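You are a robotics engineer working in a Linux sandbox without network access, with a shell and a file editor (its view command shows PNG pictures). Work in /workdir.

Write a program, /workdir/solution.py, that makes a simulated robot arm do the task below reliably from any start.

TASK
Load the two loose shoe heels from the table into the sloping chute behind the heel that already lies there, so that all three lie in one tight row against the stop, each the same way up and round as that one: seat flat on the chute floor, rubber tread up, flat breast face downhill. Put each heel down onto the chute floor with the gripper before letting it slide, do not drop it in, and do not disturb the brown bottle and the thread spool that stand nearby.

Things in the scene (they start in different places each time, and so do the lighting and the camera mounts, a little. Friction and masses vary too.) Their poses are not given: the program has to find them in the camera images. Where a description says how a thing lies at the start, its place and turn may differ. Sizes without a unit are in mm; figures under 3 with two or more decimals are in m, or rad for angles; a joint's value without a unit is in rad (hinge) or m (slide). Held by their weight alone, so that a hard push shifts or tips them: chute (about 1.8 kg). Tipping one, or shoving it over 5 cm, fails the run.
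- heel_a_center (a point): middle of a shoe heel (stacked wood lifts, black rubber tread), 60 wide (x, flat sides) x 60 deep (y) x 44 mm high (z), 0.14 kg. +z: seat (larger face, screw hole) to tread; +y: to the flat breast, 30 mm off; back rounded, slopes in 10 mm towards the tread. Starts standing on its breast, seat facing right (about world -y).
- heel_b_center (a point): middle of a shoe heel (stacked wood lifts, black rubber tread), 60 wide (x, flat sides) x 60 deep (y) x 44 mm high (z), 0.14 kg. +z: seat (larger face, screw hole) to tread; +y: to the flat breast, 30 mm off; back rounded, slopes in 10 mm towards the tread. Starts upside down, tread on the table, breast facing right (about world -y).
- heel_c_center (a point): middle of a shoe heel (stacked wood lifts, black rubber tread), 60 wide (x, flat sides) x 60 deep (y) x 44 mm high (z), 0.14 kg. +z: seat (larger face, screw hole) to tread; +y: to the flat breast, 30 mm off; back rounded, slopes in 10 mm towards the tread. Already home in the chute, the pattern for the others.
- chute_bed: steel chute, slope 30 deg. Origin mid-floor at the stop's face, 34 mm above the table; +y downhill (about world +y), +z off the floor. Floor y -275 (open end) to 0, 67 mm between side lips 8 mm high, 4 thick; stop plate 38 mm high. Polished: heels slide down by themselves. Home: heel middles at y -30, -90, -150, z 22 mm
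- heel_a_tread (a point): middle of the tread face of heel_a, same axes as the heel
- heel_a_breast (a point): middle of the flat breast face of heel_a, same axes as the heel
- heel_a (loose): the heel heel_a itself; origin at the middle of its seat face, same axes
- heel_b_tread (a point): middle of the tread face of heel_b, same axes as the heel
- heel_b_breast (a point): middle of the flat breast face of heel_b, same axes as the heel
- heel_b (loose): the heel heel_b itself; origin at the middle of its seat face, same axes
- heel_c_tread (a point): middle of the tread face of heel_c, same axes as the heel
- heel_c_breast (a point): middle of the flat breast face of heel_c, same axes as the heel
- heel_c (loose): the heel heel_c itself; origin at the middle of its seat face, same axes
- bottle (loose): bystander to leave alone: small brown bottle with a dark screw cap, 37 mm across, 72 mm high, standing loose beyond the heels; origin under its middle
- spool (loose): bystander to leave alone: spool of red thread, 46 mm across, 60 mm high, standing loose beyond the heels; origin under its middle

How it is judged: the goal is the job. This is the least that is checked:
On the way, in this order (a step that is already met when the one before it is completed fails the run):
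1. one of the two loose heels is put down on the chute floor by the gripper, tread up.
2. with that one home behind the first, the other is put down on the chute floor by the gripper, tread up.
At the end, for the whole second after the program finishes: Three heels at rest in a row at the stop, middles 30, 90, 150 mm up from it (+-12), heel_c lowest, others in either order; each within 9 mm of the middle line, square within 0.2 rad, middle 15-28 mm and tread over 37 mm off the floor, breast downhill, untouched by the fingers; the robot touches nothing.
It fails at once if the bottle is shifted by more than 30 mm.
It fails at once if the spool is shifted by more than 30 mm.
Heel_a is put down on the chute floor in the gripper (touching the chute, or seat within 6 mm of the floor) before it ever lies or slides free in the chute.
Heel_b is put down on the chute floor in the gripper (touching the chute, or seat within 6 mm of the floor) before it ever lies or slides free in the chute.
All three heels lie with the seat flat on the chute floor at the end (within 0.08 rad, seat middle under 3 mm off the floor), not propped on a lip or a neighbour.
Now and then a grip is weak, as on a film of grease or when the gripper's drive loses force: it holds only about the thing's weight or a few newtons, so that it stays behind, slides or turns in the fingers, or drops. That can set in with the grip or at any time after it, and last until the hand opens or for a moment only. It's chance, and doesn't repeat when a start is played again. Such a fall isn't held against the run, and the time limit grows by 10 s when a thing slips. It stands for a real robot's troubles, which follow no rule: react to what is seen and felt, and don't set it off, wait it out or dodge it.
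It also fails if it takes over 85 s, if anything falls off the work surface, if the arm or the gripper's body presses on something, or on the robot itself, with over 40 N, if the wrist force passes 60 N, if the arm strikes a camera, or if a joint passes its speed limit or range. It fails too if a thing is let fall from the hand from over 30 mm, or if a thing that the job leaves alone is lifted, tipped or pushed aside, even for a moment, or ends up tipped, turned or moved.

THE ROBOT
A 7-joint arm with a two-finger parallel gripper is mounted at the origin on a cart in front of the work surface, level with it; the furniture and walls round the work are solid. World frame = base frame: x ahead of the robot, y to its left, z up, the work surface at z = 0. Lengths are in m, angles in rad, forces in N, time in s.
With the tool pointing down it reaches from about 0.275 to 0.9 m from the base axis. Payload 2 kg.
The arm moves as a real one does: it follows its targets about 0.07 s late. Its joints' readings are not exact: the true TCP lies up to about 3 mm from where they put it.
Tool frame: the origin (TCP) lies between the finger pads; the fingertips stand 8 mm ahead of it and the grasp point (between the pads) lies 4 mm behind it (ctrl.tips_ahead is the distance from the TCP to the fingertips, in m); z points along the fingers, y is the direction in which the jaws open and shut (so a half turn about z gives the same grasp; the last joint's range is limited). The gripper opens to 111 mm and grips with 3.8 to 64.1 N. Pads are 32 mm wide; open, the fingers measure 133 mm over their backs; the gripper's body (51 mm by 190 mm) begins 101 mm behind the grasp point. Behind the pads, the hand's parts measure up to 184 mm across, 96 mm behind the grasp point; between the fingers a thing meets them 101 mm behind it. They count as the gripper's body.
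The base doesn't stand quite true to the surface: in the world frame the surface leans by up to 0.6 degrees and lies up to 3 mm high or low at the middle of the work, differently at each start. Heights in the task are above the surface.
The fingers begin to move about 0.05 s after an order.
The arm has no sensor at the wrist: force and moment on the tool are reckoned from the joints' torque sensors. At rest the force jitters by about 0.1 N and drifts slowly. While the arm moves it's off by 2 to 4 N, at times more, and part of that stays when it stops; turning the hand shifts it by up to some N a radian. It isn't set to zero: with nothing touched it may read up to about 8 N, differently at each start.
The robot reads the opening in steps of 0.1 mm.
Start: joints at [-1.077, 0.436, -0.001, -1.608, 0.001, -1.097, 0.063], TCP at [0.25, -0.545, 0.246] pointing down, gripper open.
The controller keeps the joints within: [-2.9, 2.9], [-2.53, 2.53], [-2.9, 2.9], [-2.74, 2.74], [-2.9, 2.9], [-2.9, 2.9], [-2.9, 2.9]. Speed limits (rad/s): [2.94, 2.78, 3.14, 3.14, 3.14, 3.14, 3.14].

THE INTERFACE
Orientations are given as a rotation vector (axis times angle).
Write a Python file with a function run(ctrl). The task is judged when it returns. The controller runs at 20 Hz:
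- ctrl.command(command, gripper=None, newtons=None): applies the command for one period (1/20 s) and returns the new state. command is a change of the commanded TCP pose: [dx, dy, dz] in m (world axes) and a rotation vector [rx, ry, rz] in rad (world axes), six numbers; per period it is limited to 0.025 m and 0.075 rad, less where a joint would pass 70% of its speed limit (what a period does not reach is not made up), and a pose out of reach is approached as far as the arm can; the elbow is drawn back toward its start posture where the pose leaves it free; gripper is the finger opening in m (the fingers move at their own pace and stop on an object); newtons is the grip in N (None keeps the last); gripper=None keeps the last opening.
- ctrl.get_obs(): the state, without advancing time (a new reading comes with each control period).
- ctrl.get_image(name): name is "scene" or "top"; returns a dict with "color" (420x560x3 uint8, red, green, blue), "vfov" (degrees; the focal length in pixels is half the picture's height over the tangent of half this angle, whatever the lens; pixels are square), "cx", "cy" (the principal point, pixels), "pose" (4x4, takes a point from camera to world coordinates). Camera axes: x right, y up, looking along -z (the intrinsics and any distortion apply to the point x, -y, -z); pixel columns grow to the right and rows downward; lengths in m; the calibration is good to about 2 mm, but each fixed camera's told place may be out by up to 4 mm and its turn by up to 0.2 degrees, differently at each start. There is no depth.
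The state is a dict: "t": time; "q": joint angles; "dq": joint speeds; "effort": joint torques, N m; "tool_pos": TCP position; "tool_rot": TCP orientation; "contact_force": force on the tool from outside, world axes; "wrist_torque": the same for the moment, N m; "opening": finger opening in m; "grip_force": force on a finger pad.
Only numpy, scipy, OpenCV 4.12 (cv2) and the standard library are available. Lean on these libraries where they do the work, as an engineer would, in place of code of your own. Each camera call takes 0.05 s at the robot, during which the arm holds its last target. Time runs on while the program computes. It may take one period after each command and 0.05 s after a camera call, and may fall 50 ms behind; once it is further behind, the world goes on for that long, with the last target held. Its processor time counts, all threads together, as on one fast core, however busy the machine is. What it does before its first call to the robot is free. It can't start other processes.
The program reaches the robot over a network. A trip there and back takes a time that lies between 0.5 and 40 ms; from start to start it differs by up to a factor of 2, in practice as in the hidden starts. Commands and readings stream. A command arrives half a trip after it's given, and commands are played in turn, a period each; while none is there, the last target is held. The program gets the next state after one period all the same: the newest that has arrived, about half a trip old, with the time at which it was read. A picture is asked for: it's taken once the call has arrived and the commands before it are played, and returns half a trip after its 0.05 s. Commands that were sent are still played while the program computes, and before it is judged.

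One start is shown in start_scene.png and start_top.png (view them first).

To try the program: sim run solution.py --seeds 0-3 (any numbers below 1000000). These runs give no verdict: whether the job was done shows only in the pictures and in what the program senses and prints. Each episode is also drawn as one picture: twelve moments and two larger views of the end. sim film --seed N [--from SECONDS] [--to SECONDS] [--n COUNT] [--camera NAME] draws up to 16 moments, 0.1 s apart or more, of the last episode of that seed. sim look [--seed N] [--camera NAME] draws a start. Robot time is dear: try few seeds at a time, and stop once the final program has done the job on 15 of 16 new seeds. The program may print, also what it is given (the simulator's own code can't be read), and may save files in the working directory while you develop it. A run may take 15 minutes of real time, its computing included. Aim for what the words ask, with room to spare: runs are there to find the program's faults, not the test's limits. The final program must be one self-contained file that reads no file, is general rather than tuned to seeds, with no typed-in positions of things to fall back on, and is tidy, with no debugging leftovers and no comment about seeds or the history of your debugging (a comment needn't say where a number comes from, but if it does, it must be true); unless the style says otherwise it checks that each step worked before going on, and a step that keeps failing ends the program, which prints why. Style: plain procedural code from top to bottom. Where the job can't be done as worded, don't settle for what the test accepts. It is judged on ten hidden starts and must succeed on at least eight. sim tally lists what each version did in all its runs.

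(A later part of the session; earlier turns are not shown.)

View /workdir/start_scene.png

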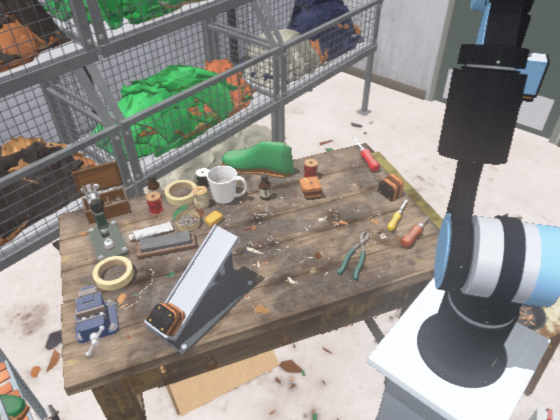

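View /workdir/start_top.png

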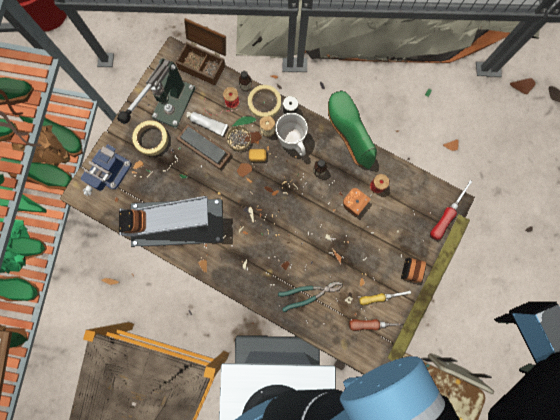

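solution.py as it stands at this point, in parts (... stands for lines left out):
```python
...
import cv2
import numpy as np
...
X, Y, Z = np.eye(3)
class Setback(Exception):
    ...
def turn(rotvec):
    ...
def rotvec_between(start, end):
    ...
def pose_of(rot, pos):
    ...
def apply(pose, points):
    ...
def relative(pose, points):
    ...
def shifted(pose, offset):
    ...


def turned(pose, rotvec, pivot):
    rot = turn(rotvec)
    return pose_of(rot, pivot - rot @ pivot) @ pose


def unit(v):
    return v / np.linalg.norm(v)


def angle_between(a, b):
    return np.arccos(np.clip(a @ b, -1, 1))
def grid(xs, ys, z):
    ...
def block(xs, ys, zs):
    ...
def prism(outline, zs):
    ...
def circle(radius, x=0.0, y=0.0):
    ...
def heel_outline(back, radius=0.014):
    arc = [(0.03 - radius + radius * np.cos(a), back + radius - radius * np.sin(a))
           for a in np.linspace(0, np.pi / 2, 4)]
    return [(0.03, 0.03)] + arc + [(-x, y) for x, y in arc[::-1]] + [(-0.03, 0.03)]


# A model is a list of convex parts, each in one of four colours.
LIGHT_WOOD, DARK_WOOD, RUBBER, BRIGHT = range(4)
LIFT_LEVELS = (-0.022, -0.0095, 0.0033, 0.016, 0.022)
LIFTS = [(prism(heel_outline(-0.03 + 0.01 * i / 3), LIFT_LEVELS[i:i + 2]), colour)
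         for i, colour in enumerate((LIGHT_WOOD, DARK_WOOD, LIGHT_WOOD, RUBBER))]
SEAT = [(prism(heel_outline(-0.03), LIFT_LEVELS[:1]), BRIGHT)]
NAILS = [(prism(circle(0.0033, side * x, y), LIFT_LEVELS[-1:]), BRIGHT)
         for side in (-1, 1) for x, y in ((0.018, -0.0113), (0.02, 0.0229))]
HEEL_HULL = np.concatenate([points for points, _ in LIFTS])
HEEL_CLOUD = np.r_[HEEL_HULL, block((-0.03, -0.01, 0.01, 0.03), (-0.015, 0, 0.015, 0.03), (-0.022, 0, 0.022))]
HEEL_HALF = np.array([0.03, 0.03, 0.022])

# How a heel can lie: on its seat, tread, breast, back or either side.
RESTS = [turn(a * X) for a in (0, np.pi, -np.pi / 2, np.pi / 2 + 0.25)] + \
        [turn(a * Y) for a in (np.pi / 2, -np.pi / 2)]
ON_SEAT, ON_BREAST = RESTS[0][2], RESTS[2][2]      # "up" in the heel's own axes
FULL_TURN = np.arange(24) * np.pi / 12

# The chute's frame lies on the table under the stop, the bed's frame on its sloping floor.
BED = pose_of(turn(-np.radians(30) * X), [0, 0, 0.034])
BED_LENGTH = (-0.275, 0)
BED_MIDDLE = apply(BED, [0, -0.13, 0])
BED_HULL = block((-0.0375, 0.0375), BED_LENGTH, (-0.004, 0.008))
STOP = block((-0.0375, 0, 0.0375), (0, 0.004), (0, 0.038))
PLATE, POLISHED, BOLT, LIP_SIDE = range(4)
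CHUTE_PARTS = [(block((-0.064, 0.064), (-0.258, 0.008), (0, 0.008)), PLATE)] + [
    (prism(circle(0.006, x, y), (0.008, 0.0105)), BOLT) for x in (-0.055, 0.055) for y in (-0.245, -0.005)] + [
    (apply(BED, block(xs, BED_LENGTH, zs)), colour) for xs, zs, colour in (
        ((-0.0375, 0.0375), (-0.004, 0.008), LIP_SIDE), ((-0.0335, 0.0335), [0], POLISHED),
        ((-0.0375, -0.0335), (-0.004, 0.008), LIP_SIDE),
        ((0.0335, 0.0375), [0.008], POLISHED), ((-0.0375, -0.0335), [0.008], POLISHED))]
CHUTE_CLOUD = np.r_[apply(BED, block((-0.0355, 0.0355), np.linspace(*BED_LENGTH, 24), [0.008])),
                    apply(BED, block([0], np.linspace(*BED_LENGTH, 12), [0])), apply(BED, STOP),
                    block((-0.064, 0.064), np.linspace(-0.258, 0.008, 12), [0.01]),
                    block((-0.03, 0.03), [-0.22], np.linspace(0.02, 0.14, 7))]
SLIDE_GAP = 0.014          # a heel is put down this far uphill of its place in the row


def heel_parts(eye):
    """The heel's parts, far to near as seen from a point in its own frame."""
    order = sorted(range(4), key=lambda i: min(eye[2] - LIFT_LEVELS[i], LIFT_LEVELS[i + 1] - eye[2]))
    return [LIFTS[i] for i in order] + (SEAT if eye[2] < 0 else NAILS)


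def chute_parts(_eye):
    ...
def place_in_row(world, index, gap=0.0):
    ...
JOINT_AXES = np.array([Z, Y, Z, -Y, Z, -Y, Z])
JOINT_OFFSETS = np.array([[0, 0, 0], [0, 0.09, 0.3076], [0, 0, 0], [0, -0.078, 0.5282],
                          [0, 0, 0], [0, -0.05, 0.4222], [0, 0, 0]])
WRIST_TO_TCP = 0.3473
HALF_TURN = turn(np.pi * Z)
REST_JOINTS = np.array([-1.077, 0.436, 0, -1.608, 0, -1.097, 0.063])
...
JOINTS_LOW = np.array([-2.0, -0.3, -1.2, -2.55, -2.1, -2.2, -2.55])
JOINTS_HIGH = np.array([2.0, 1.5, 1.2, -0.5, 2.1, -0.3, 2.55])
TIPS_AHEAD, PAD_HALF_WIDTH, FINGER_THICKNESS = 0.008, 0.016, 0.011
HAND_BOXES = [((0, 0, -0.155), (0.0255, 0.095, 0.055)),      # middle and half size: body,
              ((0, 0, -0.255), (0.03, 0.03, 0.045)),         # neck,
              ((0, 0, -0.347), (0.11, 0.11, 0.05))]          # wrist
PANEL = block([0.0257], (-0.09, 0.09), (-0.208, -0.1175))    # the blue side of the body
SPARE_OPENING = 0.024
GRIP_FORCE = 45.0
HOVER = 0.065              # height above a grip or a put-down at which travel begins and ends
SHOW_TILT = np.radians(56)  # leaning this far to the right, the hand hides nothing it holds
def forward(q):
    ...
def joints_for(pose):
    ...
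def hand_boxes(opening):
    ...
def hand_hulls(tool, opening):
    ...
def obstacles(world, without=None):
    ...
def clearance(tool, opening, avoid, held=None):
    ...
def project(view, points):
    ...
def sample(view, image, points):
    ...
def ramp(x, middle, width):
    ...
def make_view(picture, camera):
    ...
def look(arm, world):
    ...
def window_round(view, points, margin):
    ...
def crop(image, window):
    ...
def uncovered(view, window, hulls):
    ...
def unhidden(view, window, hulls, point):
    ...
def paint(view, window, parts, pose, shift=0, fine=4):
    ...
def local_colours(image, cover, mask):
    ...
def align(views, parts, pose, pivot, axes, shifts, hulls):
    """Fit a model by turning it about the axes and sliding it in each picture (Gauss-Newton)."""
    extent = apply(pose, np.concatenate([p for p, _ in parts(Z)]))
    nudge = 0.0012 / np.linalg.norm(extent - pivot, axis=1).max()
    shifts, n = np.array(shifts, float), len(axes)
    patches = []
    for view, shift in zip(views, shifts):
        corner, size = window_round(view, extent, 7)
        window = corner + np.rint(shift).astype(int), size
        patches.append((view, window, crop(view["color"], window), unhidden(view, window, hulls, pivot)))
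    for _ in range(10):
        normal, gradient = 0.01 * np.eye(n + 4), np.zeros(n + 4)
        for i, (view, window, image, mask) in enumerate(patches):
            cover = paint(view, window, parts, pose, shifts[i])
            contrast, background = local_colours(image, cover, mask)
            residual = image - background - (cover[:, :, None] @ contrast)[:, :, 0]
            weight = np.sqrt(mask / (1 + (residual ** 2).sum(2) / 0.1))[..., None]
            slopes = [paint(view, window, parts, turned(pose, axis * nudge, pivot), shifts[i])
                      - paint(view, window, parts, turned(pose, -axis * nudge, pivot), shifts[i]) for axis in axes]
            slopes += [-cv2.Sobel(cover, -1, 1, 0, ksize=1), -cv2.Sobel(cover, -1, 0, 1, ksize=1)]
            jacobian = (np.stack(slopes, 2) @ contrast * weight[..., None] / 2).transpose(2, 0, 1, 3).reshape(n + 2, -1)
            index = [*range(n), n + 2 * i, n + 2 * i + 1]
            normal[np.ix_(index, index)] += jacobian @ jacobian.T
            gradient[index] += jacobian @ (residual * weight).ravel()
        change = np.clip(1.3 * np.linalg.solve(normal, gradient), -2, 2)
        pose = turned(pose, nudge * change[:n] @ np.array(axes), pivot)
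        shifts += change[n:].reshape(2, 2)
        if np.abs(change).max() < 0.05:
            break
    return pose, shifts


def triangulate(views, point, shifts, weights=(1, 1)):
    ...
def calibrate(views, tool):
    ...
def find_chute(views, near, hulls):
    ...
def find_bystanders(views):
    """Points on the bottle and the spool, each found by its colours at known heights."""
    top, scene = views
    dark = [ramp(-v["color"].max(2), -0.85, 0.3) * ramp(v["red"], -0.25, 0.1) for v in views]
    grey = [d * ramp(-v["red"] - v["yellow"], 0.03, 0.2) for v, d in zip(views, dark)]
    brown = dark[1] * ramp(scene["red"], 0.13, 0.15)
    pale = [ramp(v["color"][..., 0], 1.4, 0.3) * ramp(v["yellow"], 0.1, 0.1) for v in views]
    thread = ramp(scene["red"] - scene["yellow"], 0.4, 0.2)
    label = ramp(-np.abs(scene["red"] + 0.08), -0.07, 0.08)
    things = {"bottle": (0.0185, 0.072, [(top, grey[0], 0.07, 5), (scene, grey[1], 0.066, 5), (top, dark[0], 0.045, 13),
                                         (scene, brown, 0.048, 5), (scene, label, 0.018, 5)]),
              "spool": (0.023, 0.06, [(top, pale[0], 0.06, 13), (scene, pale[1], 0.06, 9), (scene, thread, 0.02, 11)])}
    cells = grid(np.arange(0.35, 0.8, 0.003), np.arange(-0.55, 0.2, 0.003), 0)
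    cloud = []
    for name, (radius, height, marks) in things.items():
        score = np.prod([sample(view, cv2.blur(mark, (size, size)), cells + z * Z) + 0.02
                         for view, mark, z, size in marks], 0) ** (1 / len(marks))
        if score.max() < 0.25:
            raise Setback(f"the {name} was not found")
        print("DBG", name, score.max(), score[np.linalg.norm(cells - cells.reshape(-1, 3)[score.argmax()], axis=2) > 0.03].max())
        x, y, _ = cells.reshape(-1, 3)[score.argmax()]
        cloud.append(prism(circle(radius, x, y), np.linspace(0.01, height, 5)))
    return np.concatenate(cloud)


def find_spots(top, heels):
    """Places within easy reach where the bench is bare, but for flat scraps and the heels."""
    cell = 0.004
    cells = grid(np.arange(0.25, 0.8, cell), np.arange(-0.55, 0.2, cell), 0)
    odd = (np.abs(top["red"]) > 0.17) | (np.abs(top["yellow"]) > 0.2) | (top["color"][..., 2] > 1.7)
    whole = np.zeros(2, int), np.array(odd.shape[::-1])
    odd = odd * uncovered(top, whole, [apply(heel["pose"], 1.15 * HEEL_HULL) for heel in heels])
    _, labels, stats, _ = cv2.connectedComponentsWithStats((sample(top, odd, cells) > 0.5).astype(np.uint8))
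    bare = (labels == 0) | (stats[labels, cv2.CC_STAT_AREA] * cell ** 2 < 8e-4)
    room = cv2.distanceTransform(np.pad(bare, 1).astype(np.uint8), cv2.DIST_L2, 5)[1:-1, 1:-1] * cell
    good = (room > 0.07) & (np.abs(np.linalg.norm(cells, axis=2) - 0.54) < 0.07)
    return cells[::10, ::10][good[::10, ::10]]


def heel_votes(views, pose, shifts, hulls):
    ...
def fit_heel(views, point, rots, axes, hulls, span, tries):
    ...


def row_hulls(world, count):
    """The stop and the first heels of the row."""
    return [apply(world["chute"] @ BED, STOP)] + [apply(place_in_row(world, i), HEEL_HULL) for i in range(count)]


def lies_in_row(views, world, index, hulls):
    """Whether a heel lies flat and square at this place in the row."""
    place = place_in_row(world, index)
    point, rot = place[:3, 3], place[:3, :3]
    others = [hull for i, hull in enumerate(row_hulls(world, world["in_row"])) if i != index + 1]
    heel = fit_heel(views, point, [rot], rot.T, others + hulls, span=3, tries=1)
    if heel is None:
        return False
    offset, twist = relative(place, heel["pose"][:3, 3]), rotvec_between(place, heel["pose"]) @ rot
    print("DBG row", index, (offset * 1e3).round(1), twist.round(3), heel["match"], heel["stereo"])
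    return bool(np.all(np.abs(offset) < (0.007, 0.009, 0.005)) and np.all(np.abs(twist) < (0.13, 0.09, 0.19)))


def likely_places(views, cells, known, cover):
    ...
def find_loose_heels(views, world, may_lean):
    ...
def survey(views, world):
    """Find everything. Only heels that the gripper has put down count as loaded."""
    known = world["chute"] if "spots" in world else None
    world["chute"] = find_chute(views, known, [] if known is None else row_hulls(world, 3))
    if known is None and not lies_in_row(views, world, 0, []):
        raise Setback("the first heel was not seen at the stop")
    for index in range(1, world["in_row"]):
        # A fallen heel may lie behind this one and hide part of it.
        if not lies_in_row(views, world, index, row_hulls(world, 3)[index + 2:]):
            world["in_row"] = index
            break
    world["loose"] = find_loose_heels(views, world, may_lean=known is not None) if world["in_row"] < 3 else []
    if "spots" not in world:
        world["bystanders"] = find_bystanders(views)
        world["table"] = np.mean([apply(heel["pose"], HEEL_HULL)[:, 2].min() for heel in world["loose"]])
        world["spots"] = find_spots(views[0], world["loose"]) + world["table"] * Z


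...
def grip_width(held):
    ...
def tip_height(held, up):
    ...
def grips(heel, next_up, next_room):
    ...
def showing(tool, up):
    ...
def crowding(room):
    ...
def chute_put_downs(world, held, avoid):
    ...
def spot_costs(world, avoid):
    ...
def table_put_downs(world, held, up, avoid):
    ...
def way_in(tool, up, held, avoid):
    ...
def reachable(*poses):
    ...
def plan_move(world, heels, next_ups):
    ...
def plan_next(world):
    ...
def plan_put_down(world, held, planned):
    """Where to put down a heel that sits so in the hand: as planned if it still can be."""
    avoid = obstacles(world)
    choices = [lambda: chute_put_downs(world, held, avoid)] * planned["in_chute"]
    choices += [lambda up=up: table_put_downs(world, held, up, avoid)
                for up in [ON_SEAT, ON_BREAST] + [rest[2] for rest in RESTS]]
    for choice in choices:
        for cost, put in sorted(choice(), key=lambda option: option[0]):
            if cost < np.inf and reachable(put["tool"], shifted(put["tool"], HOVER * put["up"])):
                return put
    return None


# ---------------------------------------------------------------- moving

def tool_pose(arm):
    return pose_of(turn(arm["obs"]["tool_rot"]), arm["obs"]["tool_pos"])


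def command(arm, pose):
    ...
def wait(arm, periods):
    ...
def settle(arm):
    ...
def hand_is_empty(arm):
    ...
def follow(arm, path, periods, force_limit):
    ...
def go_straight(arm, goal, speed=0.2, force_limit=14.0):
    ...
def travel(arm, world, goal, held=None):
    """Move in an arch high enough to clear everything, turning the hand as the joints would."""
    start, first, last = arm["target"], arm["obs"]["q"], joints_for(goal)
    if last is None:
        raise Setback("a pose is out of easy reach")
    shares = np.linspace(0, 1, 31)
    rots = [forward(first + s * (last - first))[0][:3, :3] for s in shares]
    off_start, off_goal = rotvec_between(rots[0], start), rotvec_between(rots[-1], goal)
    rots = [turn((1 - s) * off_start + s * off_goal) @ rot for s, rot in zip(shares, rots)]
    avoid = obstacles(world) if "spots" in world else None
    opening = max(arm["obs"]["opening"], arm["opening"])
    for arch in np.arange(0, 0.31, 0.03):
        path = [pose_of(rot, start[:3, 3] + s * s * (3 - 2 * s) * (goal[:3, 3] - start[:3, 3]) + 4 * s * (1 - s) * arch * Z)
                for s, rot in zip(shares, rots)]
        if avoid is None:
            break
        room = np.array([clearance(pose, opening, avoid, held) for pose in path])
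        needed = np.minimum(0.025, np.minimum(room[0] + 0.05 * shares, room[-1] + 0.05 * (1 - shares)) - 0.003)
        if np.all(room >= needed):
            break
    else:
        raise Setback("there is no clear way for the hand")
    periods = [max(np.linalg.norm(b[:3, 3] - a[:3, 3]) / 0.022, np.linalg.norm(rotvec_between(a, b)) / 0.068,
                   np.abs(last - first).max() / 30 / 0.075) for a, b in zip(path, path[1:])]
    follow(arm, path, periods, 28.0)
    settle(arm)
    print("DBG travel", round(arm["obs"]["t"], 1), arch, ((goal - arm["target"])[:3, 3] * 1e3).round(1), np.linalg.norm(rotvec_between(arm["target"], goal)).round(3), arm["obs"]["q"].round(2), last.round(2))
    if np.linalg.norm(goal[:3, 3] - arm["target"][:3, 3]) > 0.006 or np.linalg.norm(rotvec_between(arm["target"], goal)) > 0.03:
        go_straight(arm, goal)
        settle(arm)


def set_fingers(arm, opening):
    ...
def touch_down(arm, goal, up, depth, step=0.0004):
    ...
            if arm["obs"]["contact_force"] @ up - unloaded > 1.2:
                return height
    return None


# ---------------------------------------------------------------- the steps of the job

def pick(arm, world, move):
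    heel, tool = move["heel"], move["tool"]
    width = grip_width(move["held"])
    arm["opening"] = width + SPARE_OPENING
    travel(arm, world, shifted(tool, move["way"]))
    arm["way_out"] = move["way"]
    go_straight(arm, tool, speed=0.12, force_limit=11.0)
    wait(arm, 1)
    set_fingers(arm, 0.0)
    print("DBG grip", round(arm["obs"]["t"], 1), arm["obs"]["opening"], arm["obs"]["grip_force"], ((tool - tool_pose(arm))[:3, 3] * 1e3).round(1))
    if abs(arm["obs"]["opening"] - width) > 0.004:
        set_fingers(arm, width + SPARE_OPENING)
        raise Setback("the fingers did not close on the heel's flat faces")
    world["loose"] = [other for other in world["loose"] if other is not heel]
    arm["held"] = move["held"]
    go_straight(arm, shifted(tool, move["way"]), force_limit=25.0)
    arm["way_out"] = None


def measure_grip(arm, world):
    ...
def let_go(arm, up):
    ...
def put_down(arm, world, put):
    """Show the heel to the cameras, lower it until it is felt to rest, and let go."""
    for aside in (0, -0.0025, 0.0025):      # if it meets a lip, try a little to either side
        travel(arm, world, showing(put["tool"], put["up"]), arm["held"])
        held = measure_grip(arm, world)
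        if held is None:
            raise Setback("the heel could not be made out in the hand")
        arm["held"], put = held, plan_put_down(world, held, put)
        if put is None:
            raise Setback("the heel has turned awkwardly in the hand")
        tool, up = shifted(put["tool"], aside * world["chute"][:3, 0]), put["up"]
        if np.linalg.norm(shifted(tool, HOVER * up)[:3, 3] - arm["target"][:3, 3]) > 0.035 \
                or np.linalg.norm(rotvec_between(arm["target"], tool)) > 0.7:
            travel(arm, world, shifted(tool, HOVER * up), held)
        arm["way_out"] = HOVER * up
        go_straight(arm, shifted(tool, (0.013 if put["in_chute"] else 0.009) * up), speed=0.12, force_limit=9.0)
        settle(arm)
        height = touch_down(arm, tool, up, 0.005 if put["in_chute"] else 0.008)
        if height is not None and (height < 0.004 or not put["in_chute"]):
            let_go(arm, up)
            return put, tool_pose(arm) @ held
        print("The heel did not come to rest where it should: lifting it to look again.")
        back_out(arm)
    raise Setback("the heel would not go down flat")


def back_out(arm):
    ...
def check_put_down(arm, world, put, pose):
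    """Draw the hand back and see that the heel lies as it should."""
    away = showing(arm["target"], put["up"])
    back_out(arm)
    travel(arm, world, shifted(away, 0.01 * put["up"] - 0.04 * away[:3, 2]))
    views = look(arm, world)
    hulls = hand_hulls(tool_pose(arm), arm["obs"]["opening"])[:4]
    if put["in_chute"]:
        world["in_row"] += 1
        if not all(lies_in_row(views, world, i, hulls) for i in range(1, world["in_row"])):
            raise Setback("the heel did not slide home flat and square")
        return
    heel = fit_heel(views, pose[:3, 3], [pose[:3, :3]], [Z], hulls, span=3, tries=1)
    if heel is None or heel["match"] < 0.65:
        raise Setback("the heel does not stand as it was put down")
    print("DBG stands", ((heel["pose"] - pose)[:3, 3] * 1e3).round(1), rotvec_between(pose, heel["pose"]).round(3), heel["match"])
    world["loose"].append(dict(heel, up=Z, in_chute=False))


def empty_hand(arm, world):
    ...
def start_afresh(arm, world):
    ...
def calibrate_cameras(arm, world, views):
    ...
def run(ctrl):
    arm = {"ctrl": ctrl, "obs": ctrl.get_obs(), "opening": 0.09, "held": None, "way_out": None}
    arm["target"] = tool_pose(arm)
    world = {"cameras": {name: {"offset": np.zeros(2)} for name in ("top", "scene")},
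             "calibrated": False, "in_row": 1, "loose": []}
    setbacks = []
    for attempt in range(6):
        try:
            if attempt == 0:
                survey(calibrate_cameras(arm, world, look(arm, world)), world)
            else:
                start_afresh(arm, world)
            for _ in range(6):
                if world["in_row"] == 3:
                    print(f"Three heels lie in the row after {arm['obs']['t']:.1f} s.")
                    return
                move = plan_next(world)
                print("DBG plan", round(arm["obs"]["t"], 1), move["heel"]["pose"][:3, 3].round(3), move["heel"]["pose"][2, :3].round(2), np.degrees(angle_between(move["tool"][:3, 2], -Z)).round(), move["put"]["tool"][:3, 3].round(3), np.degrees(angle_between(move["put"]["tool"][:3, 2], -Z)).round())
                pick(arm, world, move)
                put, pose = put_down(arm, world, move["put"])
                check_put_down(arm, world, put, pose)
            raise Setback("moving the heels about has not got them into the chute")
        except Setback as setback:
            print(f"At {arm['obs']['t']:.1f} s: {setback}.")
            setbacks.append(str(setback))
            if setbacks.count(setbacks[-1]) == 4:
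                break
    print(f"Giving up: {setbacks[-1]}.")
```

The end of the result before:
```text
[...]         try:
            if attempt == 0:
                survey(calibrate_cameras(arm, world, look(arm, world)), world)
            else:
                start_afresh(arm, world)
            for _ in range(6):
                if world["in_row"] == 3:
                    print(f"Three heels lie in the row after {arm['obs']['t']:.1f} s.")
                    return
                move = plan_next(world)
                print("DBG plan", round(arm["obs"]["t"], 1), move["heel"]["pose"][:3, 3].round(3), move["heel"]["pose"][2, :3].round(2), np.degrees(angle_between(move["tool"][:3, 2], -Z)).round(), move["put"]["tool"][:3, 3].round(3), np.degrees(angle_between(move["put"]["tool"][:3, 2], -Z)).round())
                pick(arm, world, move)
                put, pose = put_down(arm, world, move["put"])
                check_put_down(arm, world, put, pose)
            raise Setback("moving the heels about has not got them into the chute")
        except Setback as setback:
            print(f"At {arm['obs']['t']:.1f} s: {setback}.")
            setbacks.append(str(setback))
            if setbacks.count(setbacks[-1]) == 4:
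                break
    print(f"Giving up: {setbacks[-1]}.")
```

```bash
cd /workdir; python3 - <<'E'
s=open('solution.py').read()
a=s.index('    choices = [lambda');b=s.index('# ---------------------------------------------------------------- moving')
s=s[:a]+'''    options = chute_put_downs(world, held, avoid) if planned["in_chute"] else []
    for up in [ON_SEAT, ON_BREAST] + [rest[2] for rest in RESTS]:
        options += sorted(table_put_downs(world, held, up, avoid), key=lambda option: option[0])
    for cost, put in options:
        if cost < np.inf and reachable(put["tool"], shifted(put["tool"], HOVER * put["up"])):
            return put
    return None


'''+s[b:]
s=s.replace("def lies_in_row(views, world, index, hulls):","def lies_in_row(views, world, index, hulls, slack=1.0):")
s=s.replace('''    return bool(np.all(np.abs(offset) < (0.007, 0.009, 0.005)) and np.all(np.abs(twist) < (0.13, 0.09, 0.19)))''','''    return bool(np.all(np.abs(np.r_[offset, twist]) < slack * ROW_TOLERANCE))''')
s=s.replace('''SLIDE_GAP = 0.014          # a heel is put down this far uphill of its place in the row
''','''SLIDE_GAP = 0.014          # a heel is put down this far uphill of its place in the row
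ROW_TOLERANCE = np.array([0.007, 0.009, 0.005, 0.13, 0.09, 0.19])      # along and about the bed's axes
''')
s=s.replace("lies_in_row(views, world, 0, [])","lies_in_row(views, world, 0, [], slack=1.6)")
s=s.replace("height < 0.004 or","height < 0.005 or")
s=s.replace('''    return cells[::10, ::10][good[::10, ::10]]''','''    spots = cells[::10, ::10][good[::10, ::10]]
    if len(spots) == 0:
        raise Setback("there is no bare place on the bench to turn a heel over")
    return spots''')
s=s.replace('''(0, 0.008)), PLATE)] + [
    (prism(circle(0.006, x, y), (0.008, 0.0105)), BOLT) for x in (-0.055, 0.055) for y in (-0.245, -0.005)] + [
    (apply(BED, block(xs, BED_LENGTH, zs)), colour) for xs, zs, colour in (
        ((-0.0375, 0.0375), (-0.004, 0.008), LIP_SIDE), ((-0.0335, 0.0335), [0], POLISHED),
        ((-0.0375, -0.0335), (-0.004, 0.008), LIP_SIDE),
        ((0.0335, 0.0375), [0.008], POLISHED), ((-0.0375, -0.0335), [0.008], POLISHED))]''','''(0, 0.008)), PLATE)]
CHUTE_PARTS += [(prism(circle(0.006, x, y), (0.008, 0.0105)), BOLT) for x in (-0.055, 0.055) for y in (-0.245, -0.005)]
CHUTE_PARTS += [(apply(BED, block(xs, BED_LENGTH, zs)), colour) for xs, zs, colour in (
    ((-0.0375, 0.0375), (-0.004, 0.008), LIP_SIDE),       # far to near, as seen from the robot's side
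    ((-0.0335, 0.0335), [0], POLISHED),
    ((-0.0375, -0.0335), (-0.004, 0.008), LIP_SIDE),
    ((0.0335, 0.0375), [0.008], POLISHED),
    ((-0.0375, -0.0335), [0.008], POLISHED))]''')
s=s.replace('''        if np.linalg.norm(shifted(tool, HOVER * up)[:3, 3] - arm["target"][:3, 3]) > 0.035 \\
                or np.linalg.norm(rotvec_between(arm["target"], tool)) > 0.7:''','''        if not is_near(arm["target"], shifted(tool, HOVER * up), 0.035, 0.7):''')
s=s.replace('''    if np.linalg.norm(goal[:3, 3] - arm["target"][:3, 3]) > 0.006 or np.linalg.norm(rotvec_between(arm["target"], goal)) > 0.03:''','''    if not is_near(arm["target"], goal, 0.006, 0.03):''')
s=s.replace('''def unit(v):''','''def is_near(a, b, distance, angle):
    return np.linalg.norm(a[:3, 3] - b[:3, 3]) <= distance and np.linalg.norm(rotvec_between(a, b)) <= angle


def unit(v):''')
s=s.replace('''        path = [pose_of(rot, start[:3, 3] + s * s * (3 - 2 * s) * (goal[:3, 3] - start[:3, 3]) + 4 * s * (1 - s) * arch * Z)
''','''        path = [pose_of(rot, start[:3, 3] + s * s * (3 - 2 * s) * across + 4 * s * (1 - s) * arch * Z)
''').replace('''    opening = max(arm["obs"]["opening"], arm["opening"])
''','''    opening, across = max(arm["obs"]["opening"], arm["opening"]), goal[:3, 3] - start[:3, 3]
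''')
s=s.replace('''            jacobian = (np.stack(slopes, 2) @ contrast * weight[..., None] / 2).transpose(2, 0, 1, 3).reshape(n + 2, -1)
''','''            jacobian = np.stack(slopes, 2) @ contrast * weight[..., None] / 2
            jacobian = jacobian.transpose(2, 0, 1, 3).reshape(n + 2, -1)
''')
s=s.replace('''    things = {"bottle": (0.0185, 0.072, [(top, grey[0], 0.07, 5), (scene, grey[1], 0.066, 5), (top, dark[0], 0.045, 13),
                                         (scene, brown, 0.048, 5), (scene, label, 0.018, 5)]),
              "spool": (0.023, 0.06, [(top, pale[0], 0.06, 13), (scene, pale[1], 0.06, 9), (scene, thread, 0.02, 11)])}
''','''    # A mark is a view, a colour, the height at which that shows and its size in pixels.
    bottle = [(top, grey[0], 0.07, 5), (scene, grey[1], 0.066, 5), (top, dark[0], 0.045, 13),
              (scene, brown, 0.048, 5), (scene, label, 0.018, 5)]
    spool = [(top, pale[0], 0.06, 13), (scene, pale[1], 0.06, 9), (scene, thread, 0.02, 11)]
''').replace('''for name, (radius, height, marks) in things.items():''','''for name, radius, height, marks in (("bottle", 0.0185, 0.072, bottle), ("spool", 0.023, 0.06, spool)):''')
s=s.replace('''def pick(arm, world, move):
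''','''def pick(arm, world, move):
    """Grip a heel, check by the opening that it is held by the faces meant, and lift it."""
''')
s=s.replace('''            raise Setback("the heel did not slide home flat and square")
''','''            raise Setback("the heel did not slide home flat and square")
        print(f"At {arm['obs']['t']:.1f} s: heel {world['in_row']} of the row is home.")
''').replace('''    world["loose"].append(dict(heel, up=Z, in_chute=False))
''','''    world["loose"].append(dict(heel, up=Z, in_chute=False))
    print(f"At {arm['obs']['t']:.1f} s: a heel is set down on the table for a new grip.")
''')
s=s.replace('''    arm = {"ctrl": ctrl, "obs": ctrl.get_obs(), "opening"''','''    # held: the heel's pose in the hand; way_out: the move that frees the fingers from where they are.
    arm = {"ctrl": ctrl, "obs": ctrl.get_obs(), "opening"''')
open('dbg.py','w').write(s)
E
grep -v '"DBG' dbg.py > solution.py; awk 'length>120{print FILENAME": "FNR}' solution.py; wc -l solution.py
sed -i 's/^MODES.*/MODES = {414028: (3, 30, 3, .066), 418525: (2, 42, 3, .066), 395900: (3, 85, 3, .066)}/' inj.txt
mv rec/* rec_old; cat dbg.py hook.txt inj.txt > dev.py; sim run dev.py --seeds 2,4,5 | grep -v -e 'DBG travel' -e bottle -e spool -e panel -e calib -e cand -e lean| uniq -w 14
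```

```text
1019 solution.py
seed 2: ran (57.56 s, 5.07 s of it while the program computed)
  peaks (forces smoothed over 0.04 s; joint_speed as a share of its limit): {'wrist_N': 5.52, 'joint_speed': 0.69}
  printed:
    DBG row 0 [-0.1 -0.2  1. ] [-0.01  -0.013  0.012] 0.6540296 True
    DBG plan 2.7 [ 0.537 -0.107  0.031] [ 0. -1.  0.] 24.0 [0.571 0.219 0.116] 36.0
    DBG grip 9.5 0.05978 45.00196210574359 [-0.4 -0.7 -0.8]
    DBG held 12.3 [ 0.  -1.7  3.1] [ 0.    -0.022  0.   ] 0.6959281 45.00127045204863
    DBG touch 15.7 0.3 [ 0.   0.1 -0.1] [-0.1 -0.1 -0.2  0.1  0.1  0.3  1.   4.6] 6.9
    DBG row 1 [0.9 0.3 0.1] [-0.012 -0.01   0.002] 0.67329544 True
    At 18.1 s: heel 2 of the row is home.
    DBG plan 18.1 [ 0.456 -0.3    0.021] [ 0.  0. -1.] 32.0 [ 0.49  -0.196  0.031] 58.0
    DBG grip 23.2 0.059902 44.86730599310249 [ 0.2 -0.4  0.9]
    DBG held 26.1 [-1.5  2.6  3.2] [-0.    -0.009  0.   ] 0.8859584 44.86358107533306
    DBG touch 29.1 -0.2 [ 0. -0.  0.] [-0.2  0.1 -0.   0.   0.2  0.3  0.1  3. ] 3.7
    DBG stands [1.  0.2 0.6] [ 0.     0.    -0.014] 0.8908795
    At 31.0 s: a heel is set down on the table for a new grip.
    DBG plan 31.0 [ 0.491 -0.19   0.03 ] [-0. -1.  0.] 24.0 [0.563 0.167 0.146] 36.0
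    DBG grip 35.5 0.05978 44.89902060488703 [-0.5  0.1 -1.1]
    INJECT 37.0 [ 0.51 -0.08  0.2 ]
    At 37.8 s: the heel slipped out of the fingers.
    DBG row 1 [ 1.  -0.2  0.6] [-0.018 -0.02   0.004] 0.6214637 True
    DBG plan 41.5 [0.606 0.008 0.026] [ 0. -1.  0.] 32.0 [0.562 0.166 0.146] 28.0
    DBG grip 47.2 0.063562 43.56382447192118 [0.2 0.4 0.2]
    DBG held 50.5 [-4.1 -2.2 -5.1] [-0.    -0.059 -0.   ] 0.66137546 43.87628089301188
    DBG touch 53.6 1.7 [ 0. -0.  0.] [ 0.2 -0.2  0.  -0.1 -0.   0.1  1.3  2.6] 3.5
    DBG row 1 [ 1.8 -0.3  0.9] [-0.014 -0.011  0.016] 0.62259746 True
    DBG row 2 [-1.3  0.4 -0.4] [0.018 0.027 0.   ] 0.6328001 True
    At 56.1 s: heel 3 of the row is home.
    Three heels lie in the row after 56.1 s.
    REC rec/r414028.pkl
seed 4: ran (45.73 s, 5.57 s of it while the program computed)
  peaks (forces smoothed over 0.04 s; joint_speed as a share of its limit): {'wrist_N': 3.97, 'joint_speed': 0.63}
  printed:
    DBG row 0 [ 0.5  1.2 -1.1] [-0.024  0.    -0.004] 0.70705235 True
    DBG plan 2.6 [ 0.563 -0.085  0.033] [ 0. -1.  0.] 24.0 [0.603 0.277 0.114] 36.0
    DBG grip 10.1 0.059902 45.001307042111875 [-0.3 -0.7 -0.8]
    DBG held 13.2 [-4.6  0.5  2. ] [ 0.    -0.027 -0.   ] 0.6707237 44.998829079122515
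    DBG touch 17.0 -0.3 [ 0. -0.  0.] [-0.   0.   0.   0.   0.1 -0.   0.1  2.3] 3.3
    DBG row 1 [ 0.5  1.6 -2.2] [-0.034  0.003 -0.029] 0.6802755 True
    At 19.5 s: heel 2 of the row is home.
    DBG plan 19.5 [ 0.441 -0.401  0.028] [ 0.  0. -1.] 24.0 [ 0.49  -0.155  0.035] 66.0
    DBG grip 24.8 0.059902 44.994673916953616 [-0.4 -0.1 -0.3]
    INJECT 26.9 [ 0.49 -0.18  0.1 ]
    INJECT 27.0 [ 0.49 -0.17  0.1 ]
    At 27.3 s: the heel slipped out of the fingers.
    DBG row 1 [-0.2  2.4 -2.3] [-0.006  0.007 -0.015] 0.59162074 True
    DBG plan 30.4 [ 0.474 -0.186  0.026] [0. 0. 1.] 56.0 [0.594 0.225 0.144] 26.0
    DBG grip 34.9 0.059902 44.99268106010277 [ 0.4 -1.   2.7]
    DBG held 37.7 [ 3.  -0.1 -3.4] [-0.     0.014 -0.   ] 0.6582143 44.99233013601042
    DBG touch 41.6 -0.1 [-0. -0.  0.] [ 0.1  0.  -0.   0.  -0.2 -0.1 -0.4  3. ] 2.6
    DBG row 1 [-1.5  2.7 -3.2] [-0.012  0.067 -0.   ] 0.5701138 True
    DBG row 2 [ 1.   1.1 -0.6] [-0.024 -0.006 -0.012] 0.70528233 True
    At 44.2 s: heel 3 of the row is home.
    Three heels lie in the row after 44.2 s.
    REC rec/r418525.pkl
seed 5: ran (51.84 s, 5.75 s of it while the program computed)
  peaks (forces smoothed over 0.04 s; joint_speed as a share of its limit): {'wrist_N': 11.32, 'joint_speed': 0.66}
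  printed:
    DBG row 0 [ 0.9 -0.2  1.5] [ 0.004 -0.021  0.006] 0.7109258 True
    DBG plan 3.1 [ 0.522 -0.218  0.03 ] [ 0. -1.  0.] 24.0 [0.572 0.254 0.114] 36.0
    DBG grip 11.1 0.05978 44.83902236737322 [-0.5 -0.6 -0.9]
    DBG held 14.3 [-1.6 -1.3  3.5] [ 0.    -0.025 -0.   ] 0.6794328 44.82890716786386
    DBG touch 17.9 0.9 [-0.  0. -0.] [ 0.2  0.1 -0.1 -0.2 -0.4 -0.2  0.8  2.3] 4.7
    DBG row 1 [ 1.5  1.  -0.6] [-0.003 -0.03  -0.024] 0.7310053 True
    At 20.3 s: heel 2 of the row is home.
    DBG plan 20.3 [ 0.529 -0.321  0.019] [ 0.  0. -1.] 32.0 [ 0.49  -0.156  0.029] 58.0
    DBG grip 25.8 0.05978 44.94871307630092 [-0.3 -0.2 -0.2]
    DBG held 28.7 [-1.9  1.4  5.2] [0.    0.018 0.   ] 0.9070498 44.99926641583443
    DBG touch 31.4 1.3 [ 0.3 -0.3  0. ] [ 0.2 -0.2 -0.2  0.1 -0.1 -0.1  1.1  3.5] 3.8
    DBG stands [-1.2  0.8  0.4] [ 0.  0. -0.] 0.89284325
    At 33.3 s: a heel is set down on the table for a new grip.
    DBG plan 33.3 [ 0.489 -0.15   0.029] [-0. -1.  0.] 24.0 [0.567 0.202 0.144] 36.0
    DBG grip 37.9 0.05978 44.95811166241765 [-0.4 -0.1 -0.9]
    DBG held 40.9 [-1.6 -1.3  2.3] [ 0.    -0.015  0.   ] 0.6822445 44.952534371986985
    INJECT 42.5 [0.57 0.21 0.16]
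    DBG touch 43.0 11.9 [-0.6  0.6 -0.3] [0.  0.  0.  0.  0.1 0.7 6.8] 6.4
    The heel did not come to rest where it should: lifting it to look again.
    DBG held 45.0 [-5.  -0.6 17.1] [ 0.    -0.058  0.   ] 0.71037436 44.580646622926
    DBG touch 48.2 1.5 [ 0.  -0.1  0.1] [ 0.  -0.   0.1  0.1 -0.   0.1  1.5  2.6] 2.9
    DBG row 1 [ 1.5  1.  -0.4] [ 0.002 -0.021 -0.016] 0.6598078 True
    DBG row 2 [-2.4  1.1 -1. ] [ 0.01   0.031 -0.014] 0.6560757 True
    At 50.4 s: heel 3 of the row is home.
    Three heels lie in the row after 50.4 s.
    REC rec/r395900.pkl
seed 2 drawn, picture: /workdir/pics/film_42_2.png
seed 4 drawn, picture: /workdir/pics/film_42_4.png
seed 5 drawn, picture: /workdir/pics/film_42_5.png
3 run
```

```bash
cd /workdir; grep -n '^def ' dbg.py | awk -F'[ (]' '{print $2}' | sort | uniq -d; python3 - <<'E'
s=open('dbg.py').read()
s=s.replace('''def lies_in_row(views, world, index, hulls, slack=1.0):
    """Whether a heel lies flat and square at this place in the row."""
''','''def lies_in_row(views, world, index, hulls):
    """Whether a heel lies flat and square at this place in the row. The newest is judged most strictly."""
    slack = 1.0 if 0 < index == world["in_row"] - 1 else 1.6
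''').replace(", [], slack=1.6)",", [])")
open('dbg.py','w').write(s)
E
grep -v '"DBG' dbg.py > solution.py; wc solution.py; python3 -m pyflakes solution.py 2>&1 | head -3; grep -n DBG solution.py; sim run solution.py --seeds 100-107
```

```text
 1020  6248 49182 solution.py
seed 100: ran (44.17 s, 3.35 s of it while the program computed)
  peaks (forces smoothed over 0.04 s; joint_speed as a share of its limit): {'wrist_N': 5.39, 'joint_speed': 0.55}
  printed:
    At 18.1 s: heel 2 of the row is home.
    At 29.9 s: a heel is set down on the table for a new grip.
    At 42.7 s: heel 3 of the row is home.
    Three heels lie in the row after 42.7 s.
seed 101: ran (46.96 s, 4.11 s of it while the program computed)
  peaks (forces smoothed over 0.04 s; joint_speed as a share of its limit): {'wrist_N': 4.94, 'joint_speed': 0.57}
  printed:
    At 19.5 s: heel 2 of the row is home.
    At 32.1 s: a heel is set down on the table for a new grip.
    At 45.5 s: heel 3 of the row is home.
    Three heels lie in the row after 45.5 s.
seed 102: ran (46.63 s, 4.48 s of it while the program computed)
  peaks (forces smoothed over 0.04 s; joint_speed as a share of its limit): {'wrist_N': 4.72, 'joint_speed': 0.66}
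  printed:
    At 19.5 s: heel 2 of the row is home.
    At 32.2 s: a heel is set down on the table for a new grip.
    At 45.2 s: heel 3 of the row is home.
    Three heels lie in the row after 45.2 s.
seed 103: ran (46.93 s, 4.91 s of it while the program computed)
  peaks (forces smoothed over 0.04 s; joint_speed as a share of its limit): {'wrist_N': 4.31, 'joint_speed': 0.53}
  printed:
    At 19.8 s: heel 2 of the row is home.
    At 32.7 s: a heel is set down on the table for a new grip.
    At 45.5 s: heel 3 of the row is home.
    Three heels lie in the row after 45.5 s.
seed 104: ran (45.78 s, 3.36 s of it while the program computed)
  peaks (forces smoothed over 0.04 s; joint_speed as a share of its limit): {'wrist_N': 4.94, 'joint_speed': 0.67}
  printed:
    At 18.7 s: heel 2 of the row is home.
    At 31.1 s: a heel is set down on the table for a new grip.
    At 44.4 s: heel 3 of the row is home.
    Three heels lie in the row after 44.4 s.
seed 105: ran (45.04 s, 2.69 s of it while the program computed)
  peaks (forces smoothed over 0.04 s; joint_speed as a share of its limit): {'wrist_N': 5.51, 'joint_speed': 0.62}
  printed:
    At 18.2 s: heel 2 of the row is home.
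    At 30.8 s: a heel is set down on the table for a new grip.
    At 43.6 s: heel 3 of the row is home.
    Three heels lie in the row after 43.6 s.
seed 106: ran (45.71 s, 2.16 s of it while the program computed)
  peaks (forces smoothed over 0.04 s; joint_speed as a share of its limit): {'wrist_N': 4.99, 'joint_speed': 0.6}
  printed:
    At 17.4 s: heel 2 of the row is home.
    At 30.6 s: a heel is set down on the table for a new grip.
    At 44.2 s: heel 3 of the row is home.
    Three heels lie in the row after 44.2 s.
seed 107: ran (59.34 s, 2.55 s of it while the program computed)
  peaks (forces smoothed over 0.04 s; joint_speed as a share of its limit): {'wrist_N': 16.85, 'joint_speed': 0.57}
  printed:
    At 18.0 s: a heel is set down on the table for a new grip.
    At 30.5 s: heel 2 of the row is home.
    At 44.6 s: a heel is set down on the table for a new grip.
    At 57.8 s: heel 3 of the row is home.
    Three heels lie in the row after 57.8 s.
seed 100 drawn, picture: /workdir/pics/film_50_100.png
seed 101 drawn, picture: /workdir/pics/film_50_101.png
seed 102 drawn, picture: /workdir/pics/film_50_102.png
seed 103 drawn, picture: /workdir/pics/film_50_103.png
seed 104 drawn, picture: /workdir/pics/film_50_104.png
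seed 105 drawn, picture: /workdir/pics/film_50_105.png
seed 106 drawn, picture: /workdir/pics/film_50_106.png
seed 107 drawn, picture: /workdir/pics/film_50_107.png
8 run
```

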